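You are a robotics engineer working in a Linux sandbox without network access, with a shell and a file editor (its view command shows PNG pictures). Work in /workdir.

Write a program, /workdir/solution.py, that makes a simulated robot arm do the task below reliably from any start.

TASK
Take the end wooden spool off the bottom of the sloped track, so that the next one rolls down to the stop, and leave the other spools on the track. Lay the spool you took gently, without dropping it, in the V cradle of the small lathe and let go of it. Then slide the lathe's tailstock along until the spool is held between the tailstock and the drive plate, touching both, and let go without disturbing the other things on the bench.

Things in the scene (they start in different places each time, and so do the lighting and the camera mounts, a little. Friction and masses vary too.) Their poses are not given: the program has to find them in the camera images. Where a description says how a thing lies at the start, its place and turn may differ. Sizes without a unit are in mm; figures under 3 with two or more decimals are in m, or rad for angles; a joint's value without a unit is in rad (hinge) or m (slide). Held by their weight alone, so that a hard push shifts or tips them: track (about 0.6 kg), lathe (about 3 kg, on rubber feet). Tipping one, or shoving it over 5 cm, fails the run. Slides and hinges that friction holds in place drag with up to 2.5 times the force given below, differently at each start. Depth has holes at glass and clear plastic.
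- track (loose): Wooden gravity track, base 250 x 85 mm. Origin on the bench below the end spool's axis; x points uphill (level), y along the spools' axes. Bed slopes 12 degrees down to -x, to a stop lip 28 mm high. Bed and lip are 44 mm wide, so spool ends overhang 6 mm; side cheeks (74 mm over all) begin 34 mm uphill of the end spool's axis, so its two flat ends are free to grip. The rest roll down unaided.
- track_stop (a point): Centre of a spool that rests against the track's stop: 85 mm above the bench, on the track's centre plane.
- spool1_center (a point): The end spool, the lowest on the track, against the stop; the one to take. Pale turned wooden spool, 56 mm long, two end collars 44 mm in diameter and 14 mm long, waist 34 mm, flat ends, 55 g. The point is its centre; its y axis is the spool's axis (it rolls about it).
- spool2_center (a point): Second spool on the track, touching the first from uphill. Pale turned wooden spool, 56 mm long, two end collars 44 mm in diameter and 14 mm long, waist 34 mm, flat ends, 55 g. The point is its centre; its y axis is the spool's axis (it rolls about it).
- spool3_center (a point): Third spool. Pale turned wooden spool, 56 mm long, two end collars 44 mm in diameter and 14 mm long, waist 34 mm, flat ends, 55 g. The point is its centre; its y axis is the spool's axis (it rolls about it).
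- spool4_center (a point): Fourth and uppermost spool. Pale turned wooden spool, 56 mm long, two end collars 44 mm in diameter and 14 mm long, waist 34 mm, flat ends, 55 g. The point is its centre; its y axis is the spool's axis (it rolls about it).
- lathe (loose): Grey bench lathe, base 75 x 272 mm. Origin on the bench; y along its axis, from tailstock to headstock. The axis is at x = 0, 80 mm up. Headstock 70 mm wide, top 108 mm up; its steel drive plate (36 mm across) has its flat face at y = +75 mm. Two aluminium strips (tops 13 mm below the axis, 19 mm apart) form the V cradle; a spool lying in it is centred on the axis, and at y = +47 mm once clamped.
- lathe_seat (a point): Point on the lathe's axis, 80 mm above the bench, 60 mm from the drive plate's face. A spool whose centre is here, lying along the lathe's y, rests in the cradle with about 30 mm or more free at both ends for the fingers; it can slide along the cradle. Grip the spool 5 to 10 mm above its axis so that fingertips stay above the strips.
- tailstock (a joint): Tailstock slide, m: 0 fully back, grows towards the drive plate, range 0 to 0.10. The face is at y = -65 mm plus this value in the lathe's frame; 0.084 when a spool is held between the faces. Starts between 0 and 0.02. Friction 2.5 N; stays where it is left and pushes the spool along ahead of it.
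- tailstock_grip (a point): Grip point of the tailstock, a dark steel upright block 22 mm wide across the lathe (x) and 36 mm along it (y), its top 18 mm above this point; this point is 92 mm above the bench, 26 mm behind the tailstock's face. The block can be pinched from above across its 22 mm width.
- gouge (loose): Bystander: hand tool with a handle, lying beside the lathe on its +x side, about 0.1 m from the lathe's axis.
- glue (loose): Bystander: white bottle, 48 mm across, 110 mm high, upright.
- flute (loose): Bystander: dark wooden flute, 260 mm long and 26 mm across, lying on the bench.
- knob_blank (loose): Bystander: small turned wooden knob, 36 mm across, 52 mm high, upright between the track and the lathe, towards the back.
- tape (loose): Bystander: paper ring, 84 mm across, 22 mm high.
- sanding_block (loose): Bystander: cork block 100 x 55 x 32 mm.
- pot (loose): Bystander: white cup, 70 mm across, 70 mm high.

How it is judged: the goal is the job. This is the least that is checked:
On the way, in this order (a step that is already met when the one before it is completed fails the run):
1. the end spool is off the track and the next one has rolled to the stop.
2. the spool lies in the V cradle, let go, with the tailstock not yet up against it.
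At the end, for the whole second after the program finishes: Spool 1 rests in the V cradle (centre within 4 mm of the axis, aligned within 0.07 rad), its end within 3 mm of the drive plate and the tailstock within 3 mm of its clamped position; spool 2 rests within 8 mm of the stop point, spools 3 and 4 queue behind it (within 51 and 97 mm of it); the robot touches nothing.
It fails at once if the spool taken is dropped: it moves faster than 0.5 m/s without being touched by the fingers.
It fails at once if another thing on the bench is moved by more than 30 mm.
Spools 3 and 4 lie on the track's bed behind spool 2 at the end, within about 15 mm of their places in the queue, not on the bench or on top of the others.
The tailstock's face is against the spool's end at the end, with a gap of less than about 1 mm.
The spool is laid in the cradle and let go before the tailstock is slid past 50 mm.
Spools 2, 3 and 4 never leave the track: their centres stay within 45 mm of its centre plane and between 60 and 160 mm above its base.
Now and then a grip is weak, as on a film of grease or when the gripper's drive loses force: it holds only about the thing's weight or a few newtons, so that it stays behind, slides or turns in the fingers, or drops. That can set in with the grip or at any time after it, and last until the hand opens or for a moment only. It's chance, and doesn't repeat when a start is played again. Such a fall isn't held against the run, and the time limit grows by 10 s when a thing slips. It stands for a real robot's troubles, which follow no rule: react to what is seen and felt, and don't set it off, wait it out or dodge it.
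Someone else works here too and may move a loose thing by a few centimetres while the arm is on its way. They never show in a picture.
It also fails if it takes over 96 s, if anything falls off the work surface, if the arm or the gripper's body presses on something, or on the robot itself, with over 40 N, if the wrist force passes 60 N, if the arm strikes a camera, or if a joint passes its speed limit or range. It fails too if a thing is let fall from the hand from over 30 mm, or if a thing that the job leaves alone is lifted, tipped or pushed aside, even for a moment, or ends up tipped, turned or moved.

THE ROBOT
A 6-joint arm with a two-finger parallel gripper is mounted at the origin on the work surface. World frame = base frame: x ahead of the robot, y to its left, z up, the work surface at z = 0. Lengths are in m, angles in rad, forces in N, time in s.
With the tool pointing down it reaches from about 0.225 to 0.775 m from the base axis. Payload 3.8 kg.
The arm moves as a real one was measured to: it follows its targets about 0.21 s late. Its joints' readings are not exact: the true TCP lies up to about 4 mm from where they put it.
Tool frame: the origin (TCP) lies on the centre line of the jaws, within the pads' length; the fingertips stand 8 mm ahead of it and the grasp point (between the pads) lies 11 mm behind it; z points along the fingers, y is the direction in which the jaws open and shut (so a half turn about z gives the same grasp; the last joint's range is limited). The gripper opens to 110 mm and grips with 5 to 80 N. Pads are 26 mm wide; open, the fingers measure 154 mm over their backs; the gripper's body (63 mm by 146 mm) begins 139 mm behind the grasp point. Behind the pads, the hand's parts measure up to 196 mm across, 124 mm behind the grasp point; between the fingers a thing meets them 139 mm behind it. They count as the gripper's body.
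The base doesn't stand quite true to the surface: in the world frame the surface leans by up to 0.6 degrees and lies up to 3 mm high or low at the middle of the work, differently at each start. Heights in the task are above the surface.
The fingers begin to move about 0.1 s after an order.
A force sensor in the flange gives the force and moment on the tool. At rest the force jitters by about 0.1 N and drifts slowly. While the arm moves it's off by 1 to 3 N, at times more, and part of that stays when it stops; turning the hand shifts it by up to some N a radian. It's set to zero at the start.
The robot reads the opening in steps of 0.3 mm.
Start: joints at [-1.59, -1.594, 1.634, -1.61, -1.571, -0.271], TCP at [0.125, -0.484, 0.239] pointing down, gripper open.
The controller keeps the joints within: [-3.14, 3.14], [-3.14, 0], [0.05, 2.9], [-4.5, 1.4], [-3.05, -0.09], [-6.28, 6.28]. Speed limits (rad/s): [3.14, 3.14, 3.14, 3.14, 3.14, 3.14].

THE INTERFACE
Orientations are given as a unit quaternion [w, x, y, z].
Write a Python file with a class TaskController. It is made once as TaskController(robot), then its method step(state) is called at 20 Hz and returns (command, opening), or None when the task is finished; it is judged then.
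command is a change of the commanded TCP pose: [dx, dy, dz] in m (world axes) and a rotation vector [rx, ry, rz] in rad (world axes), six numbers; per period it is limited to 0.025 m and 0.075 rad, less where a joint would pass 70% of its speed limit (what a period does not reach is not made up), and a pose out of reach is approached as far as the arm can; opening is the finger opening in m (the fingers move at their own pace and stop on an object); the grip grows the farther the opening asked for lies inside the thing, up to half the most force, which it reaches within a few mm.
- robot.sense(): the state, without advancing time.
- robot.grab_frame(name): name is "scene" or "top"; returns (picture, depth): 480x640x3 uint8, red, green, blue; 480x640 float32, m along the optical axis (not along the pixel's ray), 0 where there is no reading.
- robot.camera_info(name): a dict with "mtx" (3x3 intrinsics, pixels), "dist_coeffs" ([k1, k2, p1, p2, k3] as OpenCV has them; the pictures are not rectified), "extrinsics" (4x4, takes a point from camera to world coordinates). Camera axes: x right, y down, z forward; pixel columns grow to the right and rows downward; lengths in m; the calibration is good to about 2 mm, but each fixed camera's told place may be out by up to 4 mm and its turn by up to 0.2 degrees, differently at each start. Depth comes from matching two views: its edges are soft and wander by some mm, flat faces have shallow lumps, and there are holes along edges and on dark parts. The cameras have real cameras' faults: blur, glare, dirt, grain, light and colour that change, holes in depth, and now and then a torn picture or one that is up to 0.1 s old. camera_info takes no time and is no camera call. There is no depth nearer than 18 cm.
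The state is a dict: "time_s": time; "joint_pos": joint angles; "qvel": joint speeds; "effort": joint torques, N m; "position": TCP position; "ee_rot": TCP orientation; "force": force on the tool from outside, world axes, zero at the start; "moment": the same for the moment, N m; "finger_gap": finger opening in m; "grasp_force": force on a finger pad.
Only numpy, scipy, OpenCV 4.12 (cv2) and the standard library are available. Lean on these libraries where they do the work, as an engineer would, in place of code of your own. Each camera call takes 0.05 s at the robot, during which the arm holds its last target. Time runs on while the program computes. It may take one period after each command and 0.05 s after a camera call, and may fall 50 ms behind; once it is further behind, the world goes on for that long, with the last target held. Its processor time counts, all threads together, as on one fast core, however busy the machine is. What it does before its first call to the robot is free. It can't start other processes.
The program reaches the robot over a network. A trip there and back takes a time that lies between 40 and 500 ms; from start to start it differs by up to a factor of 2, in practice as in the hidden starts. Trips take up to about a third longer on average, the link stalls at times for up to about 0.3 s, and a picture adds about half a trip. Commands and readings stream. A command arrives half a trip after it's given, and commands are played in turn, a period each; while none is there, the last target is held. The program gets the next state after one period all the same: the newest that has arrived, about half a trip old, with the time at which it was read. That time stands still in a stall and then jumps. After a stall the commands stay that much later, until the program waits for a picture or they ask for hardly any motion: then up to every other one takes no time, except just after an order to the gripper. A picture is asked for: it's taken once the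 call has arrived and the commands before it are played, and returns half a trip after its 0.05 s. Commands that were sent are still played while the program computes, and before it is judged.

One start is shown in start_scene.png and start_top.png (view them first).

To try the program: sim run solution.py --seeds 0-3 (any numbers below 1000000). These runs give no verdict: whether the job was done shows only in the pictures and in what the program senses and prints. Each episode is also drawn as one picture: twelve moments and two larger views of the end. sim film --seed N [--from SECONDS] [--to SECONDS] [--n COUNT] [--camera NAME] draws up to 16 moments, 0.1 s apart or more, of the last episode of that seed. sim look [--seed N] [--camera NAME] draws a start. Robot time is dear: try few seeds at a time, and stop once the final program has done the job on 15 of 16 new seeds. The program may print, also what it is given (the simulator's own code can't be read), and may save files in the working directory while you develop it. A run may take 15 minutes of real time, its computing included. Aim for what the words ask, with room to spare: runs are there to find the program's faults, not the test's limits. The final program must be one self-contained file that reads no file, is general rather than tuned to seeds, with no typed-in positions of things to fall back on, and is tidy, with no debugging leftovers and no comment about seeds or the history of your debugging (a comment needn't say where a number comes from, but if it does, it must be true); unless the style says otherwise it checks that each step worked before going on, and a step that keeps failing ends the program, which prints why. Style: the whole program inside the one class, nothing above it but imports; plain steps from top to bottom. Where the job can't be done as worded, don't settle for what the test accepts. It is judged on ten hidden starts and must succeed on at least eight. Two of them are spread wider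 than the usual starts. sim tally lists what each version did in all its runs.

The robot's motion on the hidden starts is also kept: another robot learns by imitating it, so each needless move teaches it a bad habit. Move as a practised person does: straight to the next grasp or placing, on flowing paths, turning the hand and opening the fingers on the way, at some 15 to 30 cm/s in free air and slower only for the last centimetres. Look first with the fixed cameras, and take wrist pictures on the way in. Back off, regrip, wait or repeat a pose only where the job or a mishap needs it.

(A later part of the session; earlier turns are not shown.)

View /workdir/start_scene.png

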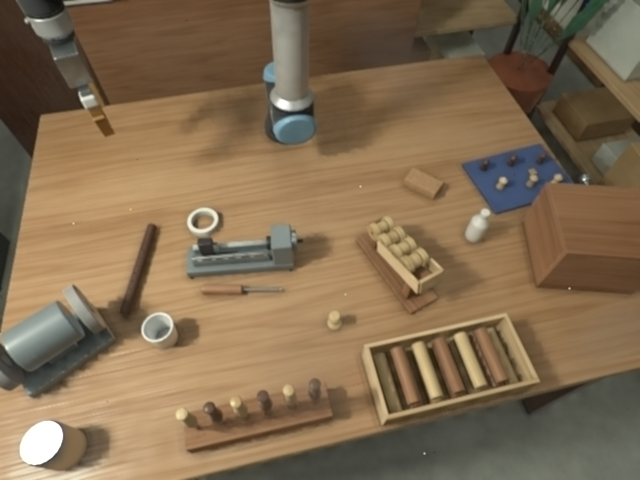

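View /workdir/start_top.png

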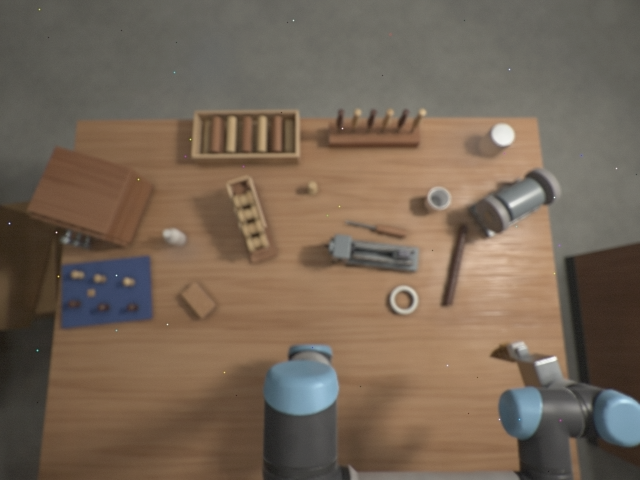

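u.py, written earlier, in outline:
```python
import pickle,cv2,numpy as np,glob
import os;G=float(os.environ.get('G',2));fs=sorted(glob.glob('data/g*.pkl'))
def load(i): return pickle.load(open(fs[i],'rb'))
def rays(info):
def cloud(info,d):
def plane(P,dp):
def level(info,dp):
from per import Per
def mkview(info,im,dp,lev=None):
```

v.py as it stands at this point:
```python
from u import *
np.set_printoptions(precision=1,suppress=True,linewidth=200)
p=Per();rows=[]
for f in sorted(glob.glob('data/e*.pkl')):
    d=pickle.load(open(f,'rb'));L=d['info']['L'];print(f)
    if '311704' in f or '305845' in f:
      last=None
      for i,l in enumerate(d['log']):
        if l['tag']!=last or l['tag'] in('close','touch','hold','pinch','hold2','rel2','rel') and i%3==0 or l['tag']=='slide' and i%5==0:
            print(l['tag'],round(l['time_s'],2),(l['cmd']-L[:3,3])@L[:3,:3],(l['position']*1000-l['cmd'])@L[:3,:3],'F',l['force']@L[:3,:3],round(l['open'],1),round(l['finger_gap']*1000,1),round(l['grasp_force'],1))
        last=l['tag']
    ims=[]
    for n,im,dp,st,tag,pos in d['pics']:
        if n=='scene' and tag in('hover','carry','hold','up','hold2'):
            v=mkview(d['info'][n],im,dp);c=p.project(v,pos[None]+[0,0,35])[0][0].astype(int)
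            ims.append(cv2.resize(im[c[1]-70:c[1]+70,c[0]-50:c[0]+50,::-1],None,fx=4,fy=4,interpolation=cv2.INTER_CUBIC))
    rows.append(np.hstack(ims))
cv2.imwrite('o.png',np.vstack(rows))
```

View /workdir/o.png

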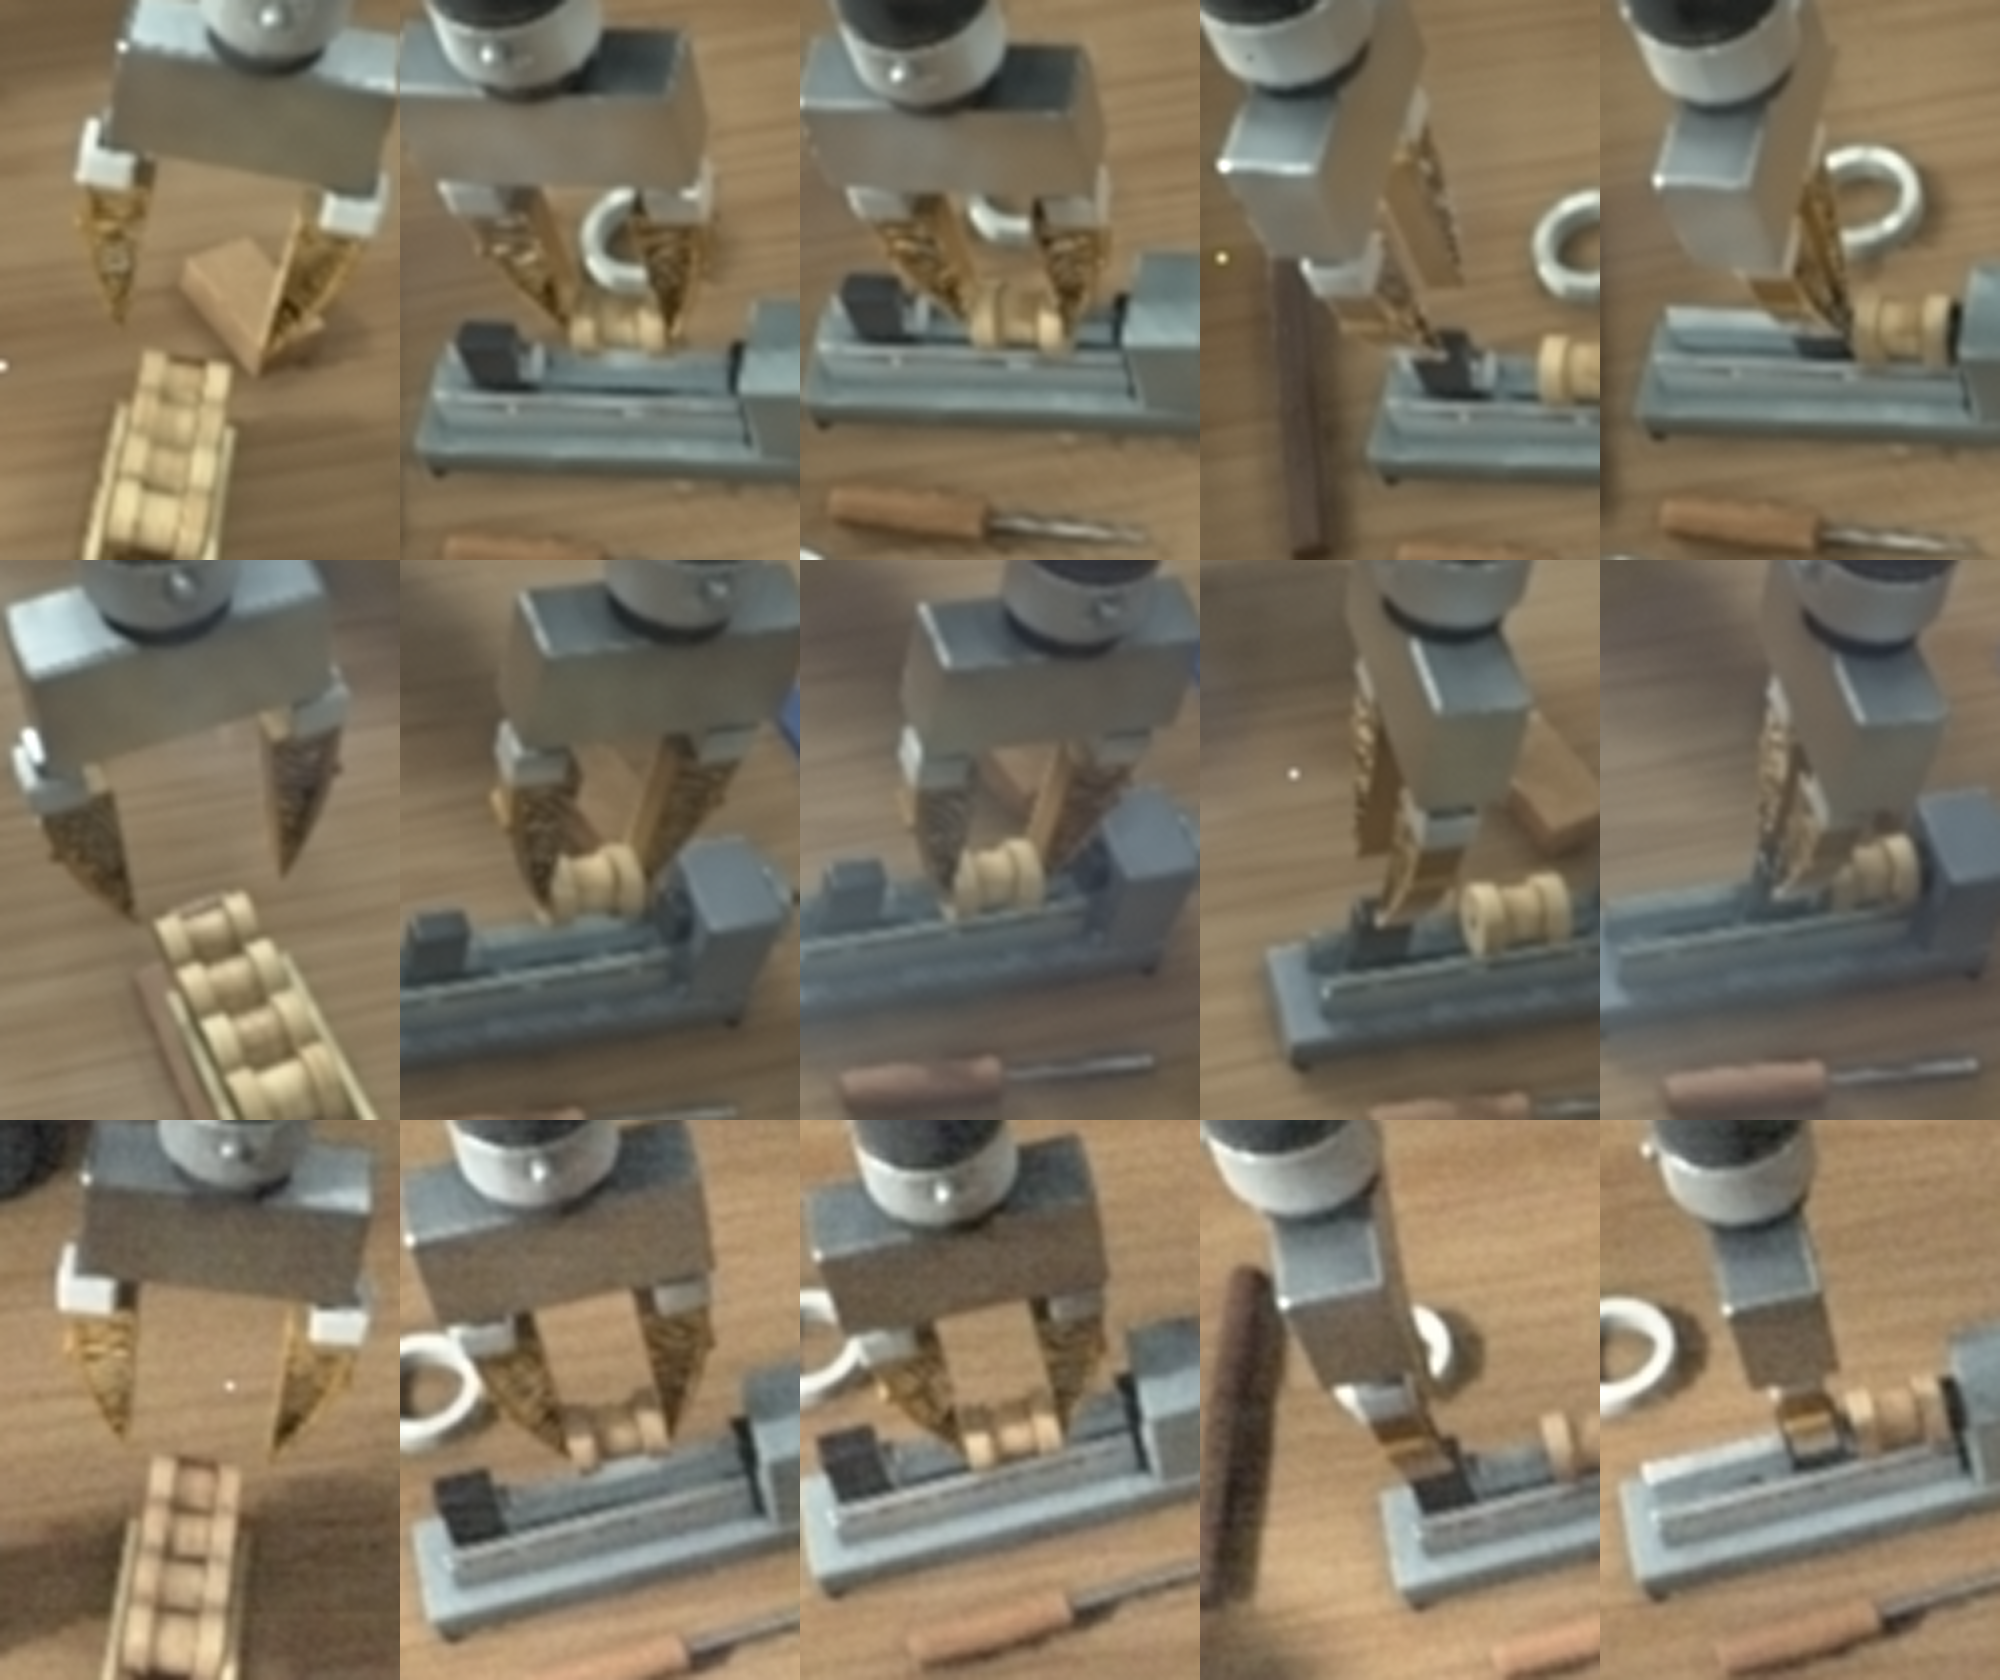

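```bash
cd /workdir; cat >> per.py <<'E'

    H=dict(bx=31.5,by=73,z0=150,z1=222,wy0=14,wy1=43,wx=15,wz0=105,wz1=135,fx=13,fa=.33,fz=100,tip=-8,tt=2,cr=38,cz1=260)
    def hand(self, at, gap):
        H=self.H
        parts = [self.box(at, (-H['bx'], H['bx']), (-H['by'], H['by']), (H['z0'], H['z1']))]
        for turn in (np.pi / 2, -np.pi / 2):
            finger = at @ self.frame(yaw=turn) @ self.frame(x=gap / 2)
            parts += [self.box(finger, (0, 2), (-H['fx'], H['fx']), (H['tip'], H['wz0'])),
                      self.box(finger @ self.frame(x=H['tt'], z=H['tip'], pitch=H['fa']), (-2, 0), (-H['fx'], H['fx']), (0, H['fz'])),
                      self.box(finger, (H['wy0'], H['wy1']), (-H['wx'], H['wx']), (H['wz0'], H['wz1']))]
        return parts
E
cat >> u.py <<'E'
from scipy.spatial.transform import Rotation
def handpose(st,v,info):
    T=np.eye(4);T[:3,:3]=Rotation.from_quat(st['ee_rot'],scalar_first=True).as_matrix()@np.diag([-1,1,-1]);T[:3,3]=st['position']*1000
    E=info['extrinsics'].copy();E[:3,3]*=1000
    return v['pose']@np.linalg.inv(E)@T
E
cat > v.py <<'E'
from u import *
from scipy.ndimage import gaussian_filter
np.set_printoptions(precision=1,suppress=True,linewidth=200)
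p=Per();rows=[];PP=[]
for f in sorted(glob.glob('data/e*.pkl')):
    d=pickle.load(open(f,'rb'));print(f);ims=[];lev=level(d['info']['scene'],d['pics'][0][2]);L=None
    for n,im,dp,st,tag,pos in d['pics']:
        if n!='scene':continue
        v=mkview(d['info'][n],im,dp,lev);T=handpose(st,v,d['info'][n]);g=st['finger_gap']*1000
        m=lambda x,y,z:p.hand(p.frame(x,y,z)@T,g)
        if L is None:
            L=p.search(v,lambda x,y,a:p.lathe(x,y,a,10),np.radians(np.arange(-60,60,10)))[1:];L=p.fit_depth(v,p.lathe,[*L,10],[2,2,.02,2]);L=p.fit_edges(v,p.lathe,L,[2,2,.02,2]);print(L);continue
        a=p.fit_depth(v,m,[0,0,0],[2,2,2]);b=p.fit_edges(v,m,a,[2,2,2])
        if tag=='rel2':L[3]=84
        L=p.fit_edges(v,p.lathe,p.fit_depth(v,p.lathe,L,[2,2,.02,2],m(*b)),[2,2,.02,2],m(*b))
        print(tag,a,b,L*[1,1,57.3,1])
        if tag in('hover','carry','up'):ims.append(overlay(p,v,m,b,[2,2,2],S=5,size=(130,130)))
        if tag in('hover','carry','down','hold'):
            P=(v['rays']*v['depth'][...,None]+v['pose'][:3,3])[dp>0];P=p.apply(np.linalg.inv(p.frame(*a)@T),P);P=P[(abs(P[:,:2])<120).all(1)];P[:,1]=np.sign(P[:,1])*(abs(P[:,1])-(g/2-42.5)*(P[:,2]<140));PP.append(P)
    rows.append(np.hstack(ims))
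cv2.imwrite('o.png',np.vstack(rows))
def hist(Q,a,b,ra,rb):
        h=np.histogram2d(Q[:,b],Q[:,a],[np.arange(*rb),np.arange(*ra)])[0][::-1];h=gaussian_filter(h,.7)
        im=cv2.resize(np.clip(np.sqrt(h/np.percentile(h,98))*255,0,255).astype('u1'),None,fx=3,fy=3);im=cv2.cvtColor(im,cv2.COLOR_GRAY2BGR)
        for x in range(-200,300,20):
            im[:,np.clip((x-ra[0])*3,0,im.shape[1]-1)]=(0,0,255) if x==0 else (120,90,0)
            im[np.clip((rb[1]-1-x)*3,0,im.shape[0]-1)]=(0,0,255) if x==0 else (120,90,0)
        return im
P=np.vstack(PP);P=P[abs(P[:,0])<50]
cv2.imwrite('o2.png',np.hstack([hist(P,1,2,(-120,121),(-20,301)),hist(P,0,2,(-60,61),(-20,301))]))
E
python3 v.py
```

View /workdir/o.png

View /workdir/o2.png

```text
data/e302899.pkl
[ 460.  -278.7   -0.2   15.3]
hover [-5.6  2.7  0.7] [-5.8  3.8  1.9] [ 460.1 -278.9  -13.    15.7]
down [-5.3  2.   1.5] [-4.8  3.4  3.8] [ 460.1 -278.9  -13.    15.7]
carry [-6.2  2.3  1.2] [-6.   2.7  0.4] [ 460.8 -278.7  -13.1   15.4]
hold [-4.6  3.6  0.2] [-5.4  2.9  1.4] [ 460.9 -278.6  -13.2   15.6]
up [-3.1 -0.7  0.7] [-4.4  4.8  0.7] [ 460.5 -279.5  -13.4   15.5]
down2 [-2.1  0.2  1.3] [-4.1  3.6  3. ] [ 460.5 -279.1  -13.4   15.8]
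pinch [-1.9 -0.8  1.1] [-3.9  1.9  3.4] [ 460.6 -279.2  -13.5   14.1]
hold2 [-1.  -0.8  1.9] [-4.   1.1  4.9] [ 460.8 -277.4  -13.6   22.6]
rel2 [-1.  -0.7  1.1] [-1.1  4.5  2.4] [ 460.8 -277.9  -13.4   84. ]
data/e305845.pkl
[496.  226.3  -0.1  12.8]
hover [-6.3 -2.8 -0.7] [-8.8 -2.8 -1.5] [495.6 226.6  -3.1  11.7]
down [-6.9 -2.8 -2.8] [-11.3  -2.9  -3.7] [495.6 226.7  -3.   11.6]
carry [-6.3 -1.2 -0.8] [-6.2 -0.9 -3.2] [496.  226.1  -2.9  12.2]
hold [-7.6 -0.5 -1.4] [-7.8 -0.5 -4.2] [497.1 226.3  -2.9  11.5]
up [-1.8  0.   1.3] [-1.1 -3.2 -0.7] [496.7 226.   -3.1  12.5]
down2 [-2.7  0.9  3. ] [-3.3 -0.7  4.6] [496.7 226.1  -3.   16.5]
pinch [-2.7  1.4  2. ] [-4.6  1.   4.6] [496.7 225.9  -3.   17.8]
hold2 [-1.6  1.2  0.5] [-0.9 -2.2 -2.1] [496.4 227.   -3.3  19.3]
rel2 [-2.2  0.6  0.3] [-4.  -0.5  4.1] [496.4 226.9  -3.4  85.1]
data/e311704.pkl
[ 461.2 -215.9    0.1   -0.2]
hover [-10.3   0.6   2. ] [-9.4  1.9  3.9] [ 461.1 -215.8    6.2   -1.1]
down [-9.3  0.7  1.6] [-9.4  1.9  5. ] [ 461.2 -215.9    6.3   -1. ]
carry [-10.2  -2.1  -0.9] [-14.2  -0.9  -1.4] [ 461.4 -215.8    6.1   -1.2]
hold [-9.3 -1.4  0.6] [-12.6  -0.7   1.3] [ 461.8 -215.6    6.    -1.2]
up [-4.2 -2.1  3.2] [-4.6  0.2  1.4] [ 461.9 -215.6    5.9   -1.4]
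down2 [-4.3 -3.   3.3] [-4.3  0.1  1.6] [ 461.8 -215.2    5.8   -2.2]
pinch [-5.3 -2.5  3. ] [-5.2  0.6  1.2] [ 461.4 -215.2    5.7   -2.3]
hold2 [-6.8 -2.6  3.9] [-5.1 -0.9  1.6] [ 460.2 -205.8    5.6   -3.6]
rel2 [-4.5 -2.7  4.7] [-3.9  0.5  2.6] [ 460.  -206.1    5.6   82.2]
```

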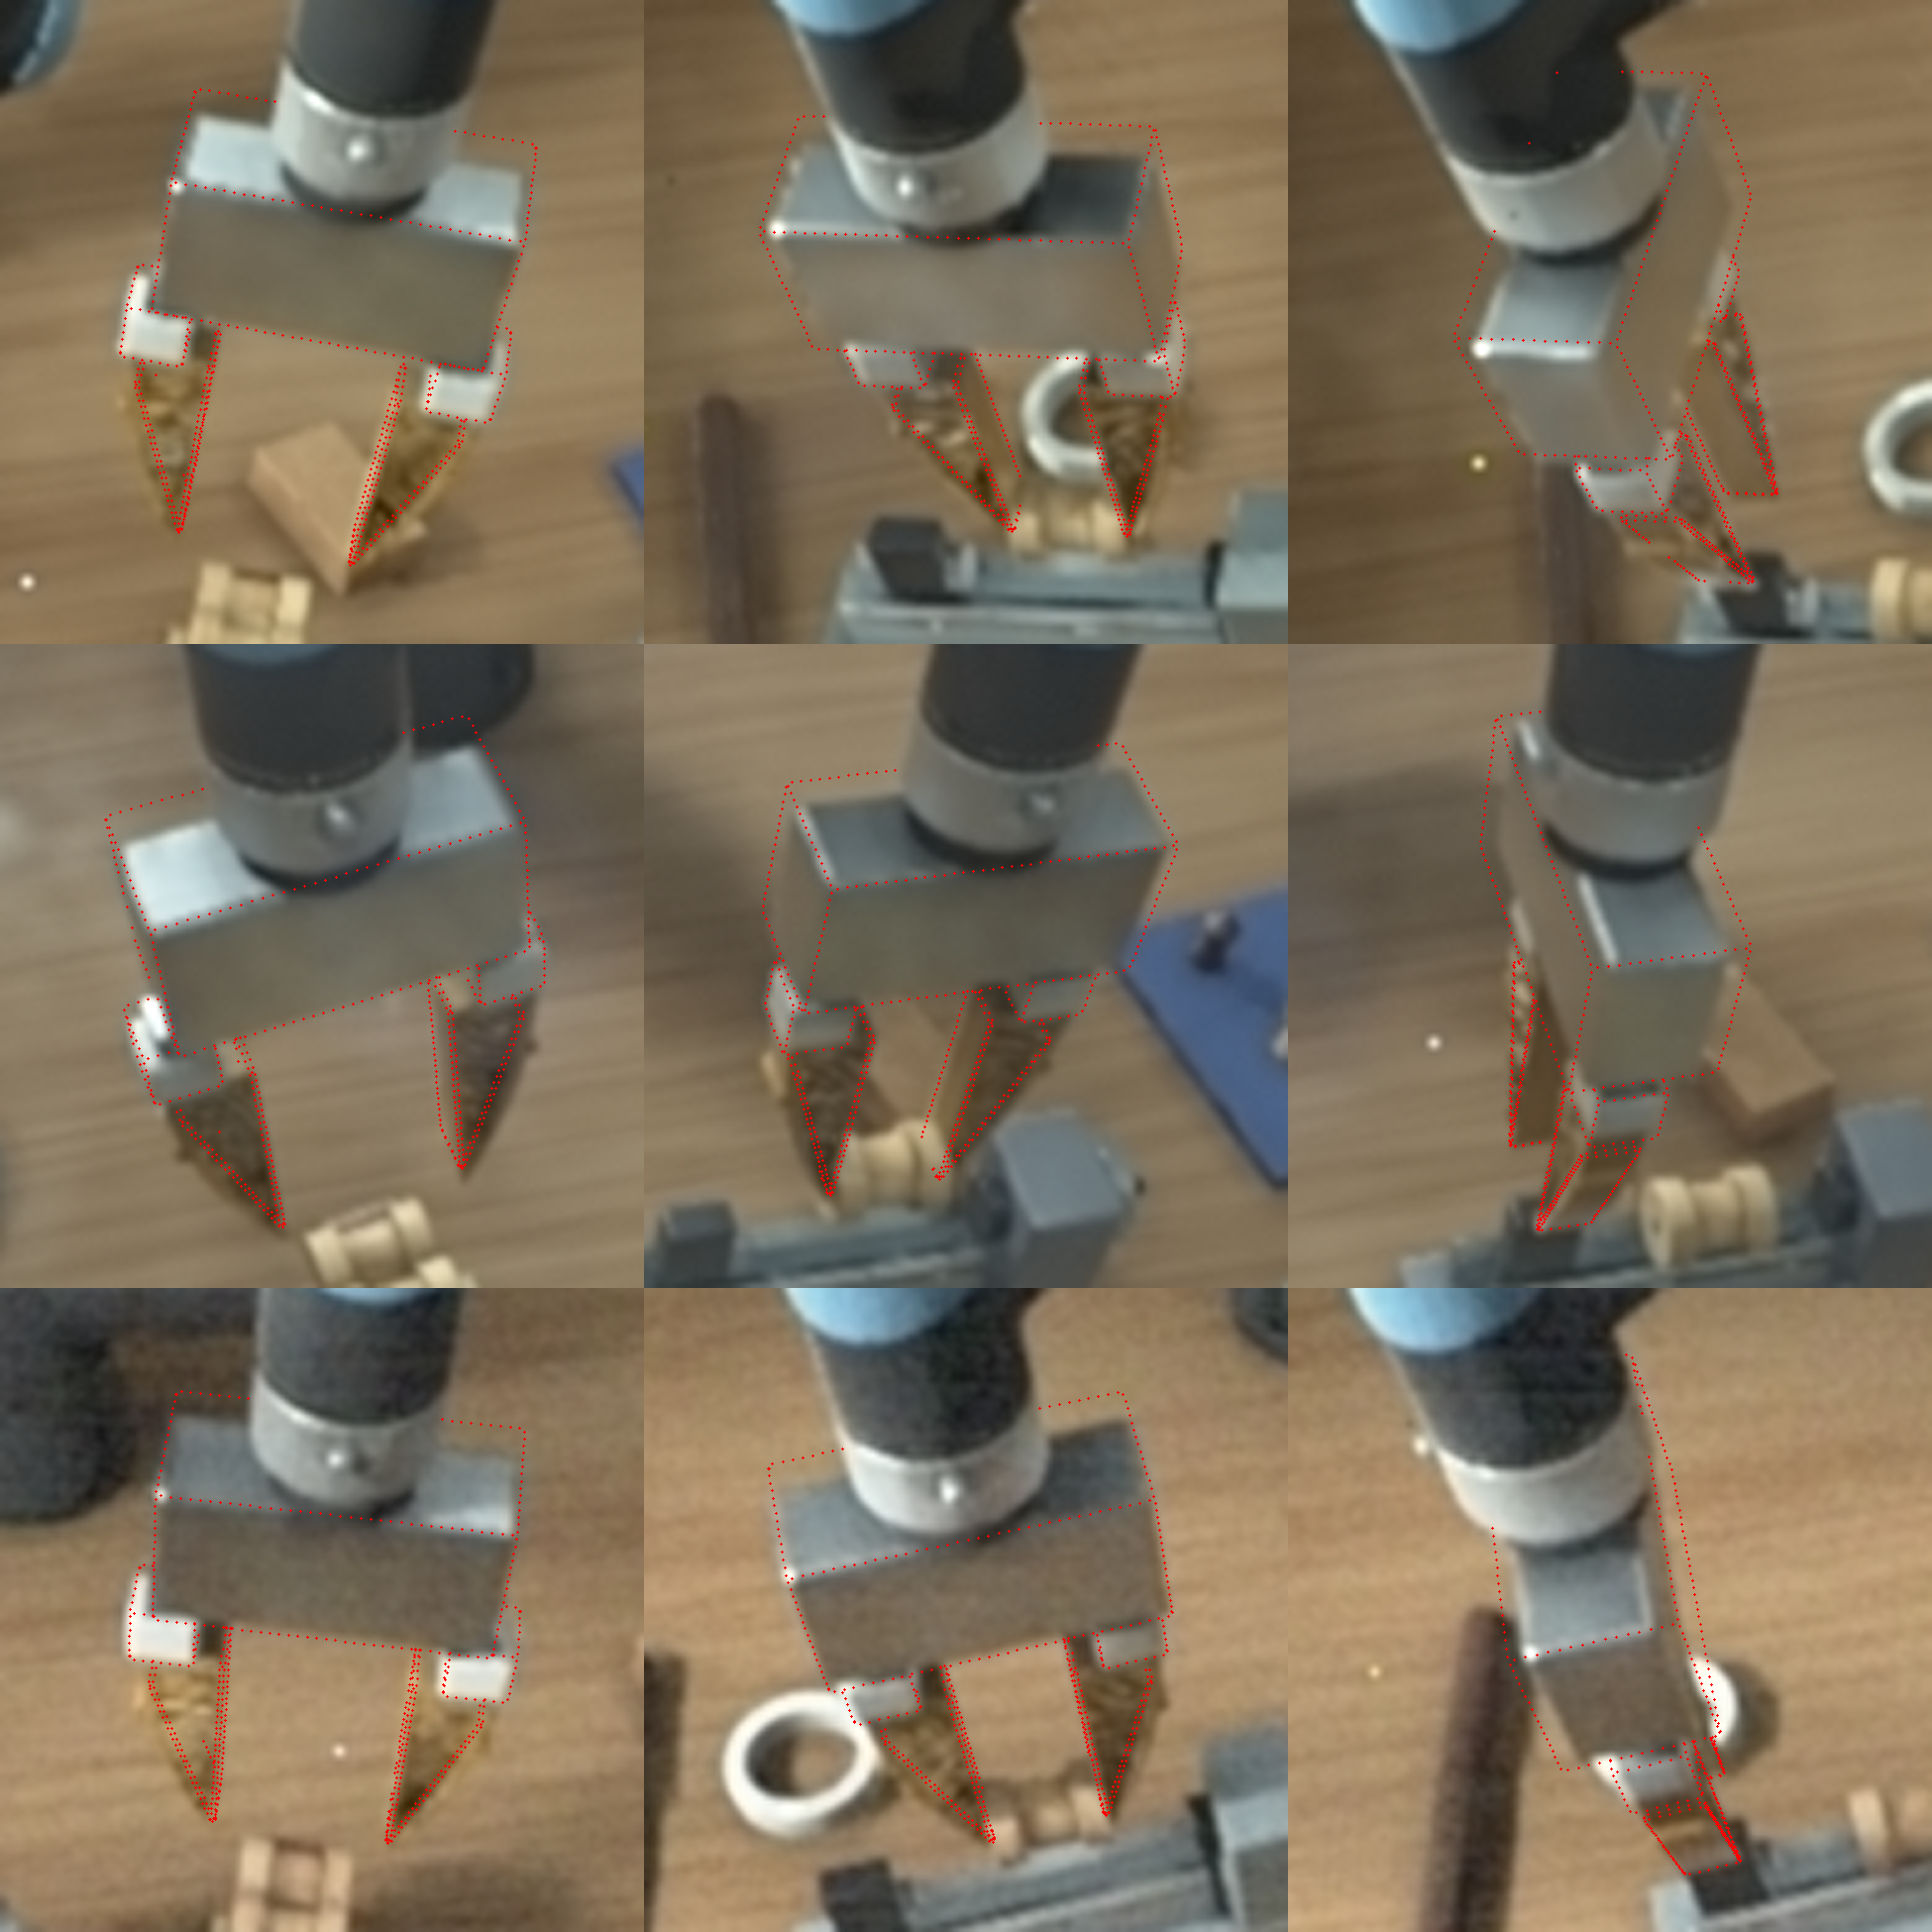

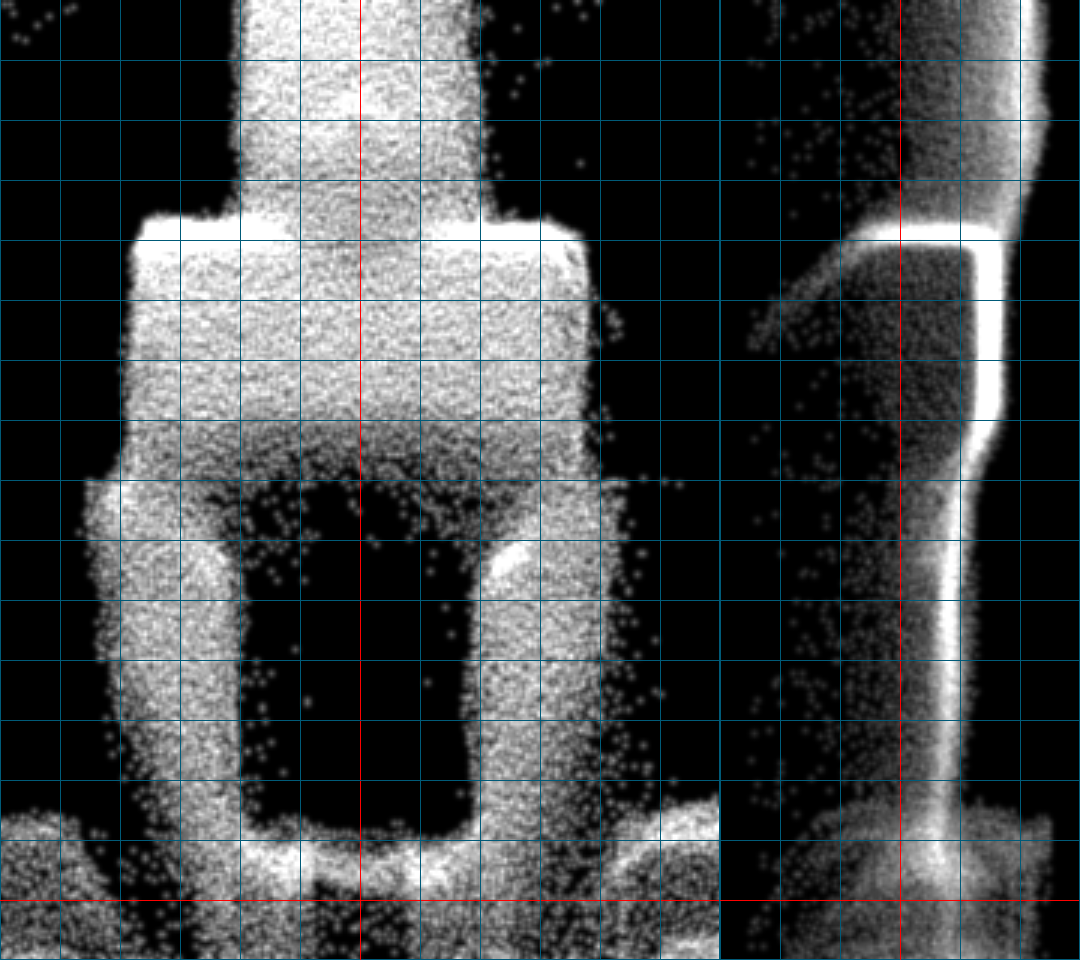

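```bash
cd /workdir; sed -i "s/bx=31.5,by=73/bx=25,by=73/; s/fa=.33,fz=100,tip=-8,tt=2/fa=22,fz=85,tip=-8,tt=3/; s/pitch=H\['fa'\]/pitch=np.radians(H['fa'])/" per.py
cat > bah.py <<'E'
from u import *
from scipy.linalg import block_diag
np.set_printoptions(precision=1,suppress=True,linewidth=200)
p=Per();V=[]
for f in sorted(glob.glob('data/e*.pkl')):
    d=pickle.load(open(f,'rb'));lev=level(d['info']['scene'],d['pics'][0][2])
    for n,im,dp,st,tag,pos in d['pics'][2:]:
        if n!='scene' or tag not in('hover','carry','up','down2','rel2','down'):continue
        v=mkview(d['info'][n],im,dp,lev);V.append((v,handpose(st,v,d['info'][n]),st['finger_gap']*1000,tag))
keys=['bx','z1','wy0','wy1','wx','wz0','wz1','fx','fa','tt']
def mk(T,g):
    def m(*q):
        old=p.H;p.H=dict(old,**dict(zip(keys,q[3:])));r=p.hand(p.frame(*q[:3])@T,g);p.H=old;return r
    return m
A=[p.fit_depth(v,mk(T,g),[0,0,0],[2,2,2]) for v,T,g,_ in V];B=[a.copy() for a in A];N=len(V)
for it in range(4):
    dv=np.array([p.H[a] for a in keys],float);S=np.r_[2,2,2,np.ones(len(keys))*.7]
    E=[p.edge_data(v,mk(T,g),np.r_[b,dv],S) for (v,T,g,_),b in zip(V,B)]
    J=np.hstack([block_diag(*[e[1][:,:2] for e in E]),np.vstack([e[1][:,3:] for e in E])])
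    mv=p.climb(J,E[0][2],np.vstack([e[3] for e in E]))
    for i in range(N):B[i][:2]+=mv[i*2:i*2+2]*2
    p.H=dict(p.H,**dict(zip(keys,dv+mv[2*N:]*.7)))
    print({a:round(float(p.H[a]),1) for a in keys})
for (v,T,g,t),b in zip(V,B):
    a=p.fit_depth(v,mk(T,g),[0,0,0],[2,2,2]);print(t,a,b,p.fit_edges(v,mk(T,g),a,[2,2,2]))
ims=[overlay(p,v,mk(T,g),b,[2,2,2],S=5,size=(130,130)) for (v,T,g,t),b in zip(V,B) if t in('hover','carry','up')]
cv2.imwrite('o.png',np.vstack([np.hstack(ims[i:i+3]) for i in (0,6)]))
E
python3 bah.py
```

View /workdir/o.png

```text
{'bx': 23.8, 'z1': 218.4, 'wy0': 12.4, 'wy1': 42.0, 'wx': 13.9, 'wz0': 109.4, 'wz1': 134.8, 'fx': 13.7, 'fa': 21.5, 'tt': 2.8}
{'bx': 23.7, 'z1': 218.5, 'wy0': 12.1, 'wy1': 42.1, 'wx': 14.1, 'wz0': 110.5, 'wz1': 135.2, 'fx': 13.8, 'fa': 20.7, 'tt': 2.5}
{'bx': 23.7, 'z1': 218.7, 'wy0': 12.1, 'wy1': 42.1, 'wx': 14.3, 'wz0': 110.9, 'wz1': 135.5, 'fx': 13.9, 'fa': 20.4, 'tt': 2.5}
{'bx': 23.6, 'z1': 218.8, 'wy0': 12.1, 'wy1': 42.1, 'wx': 14.3, 'wz0': 111.1, 'wz1': 135.6, 'fx': 13.9, 'fa': 20.3, 'tt': 2.5}
hover [ 1.2 -0.4  5.1] [0.2 0.2 2.4] [ 1.  -0.2  3.3]
down [ 1.5 -0.7  6.5] [0.9 0.2 4.2] [1.2 0.1 4.4]
carry [0.9 2.6 5.5] [1.  3.9 3.3] [-1.2  3.4  0.6]
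up [0.5 4.9 4. ] [1.1 4.9 2.2] [1.7 5.2 2.9]
down2 [1.4 5.3 4.5] [1.4 5.5 3. ] [1.6 5.6 3.3]
rel2 [1.6 4.2 3.9] [0.7 4.4 2. ] [1.4 4.6 2.9]
hover [ 0.7 -2.7  3.8] [ 1.1 -2.8  1. ] [ 2.2 -2.8  2.3]
down [ 0.1 -2.6  2.1] [-0.6 -2.8 -0.3] [ 0.4 -2.8  0.9]
carry [ 0.4 -3.1  3. ] [ 1.2 -4.8  0.4] [ 1.6 -5.1  1. ]
up [-0.2 -4.6  4.4] [ 1.6 -4.5  2.3] [ 1.5 -4.4  2.1]
down2 [-1.  -3.4  5.9] [ 2.4 -5.2  4. ] [ 1.1 -4.5  2.3]
rel2 [ 0.2 -4.3  3.9] [ 1.8 -5.2  2.6] [ 0.6 -4.5  1.1]
hover [-4.2 -1.2  6.1] [-5.  -0.4  3.5] [-4.  -0.7  4.6]
down [-4.  -0.6  7. ] [-5.1 -0.2  3.8] [-4.1 -0.5  5. ]
carry [-3.6 -1.   4.8] [-5.4  0.   2. ] [-4.3  0.1  3.2]
up [-3.2 -0.4  5.8] [-4.4  0.5  3.4] [-3.   0.9  5.3]
down2 [-3.   0.2  5.8] [-4.4  0.6  3.5] [-2.7  1.   6.1]
rel2 [-3.3 -0.9  7.1] [-3.4 -0.2  4.7] [-2.5 -0.   6. ]
```

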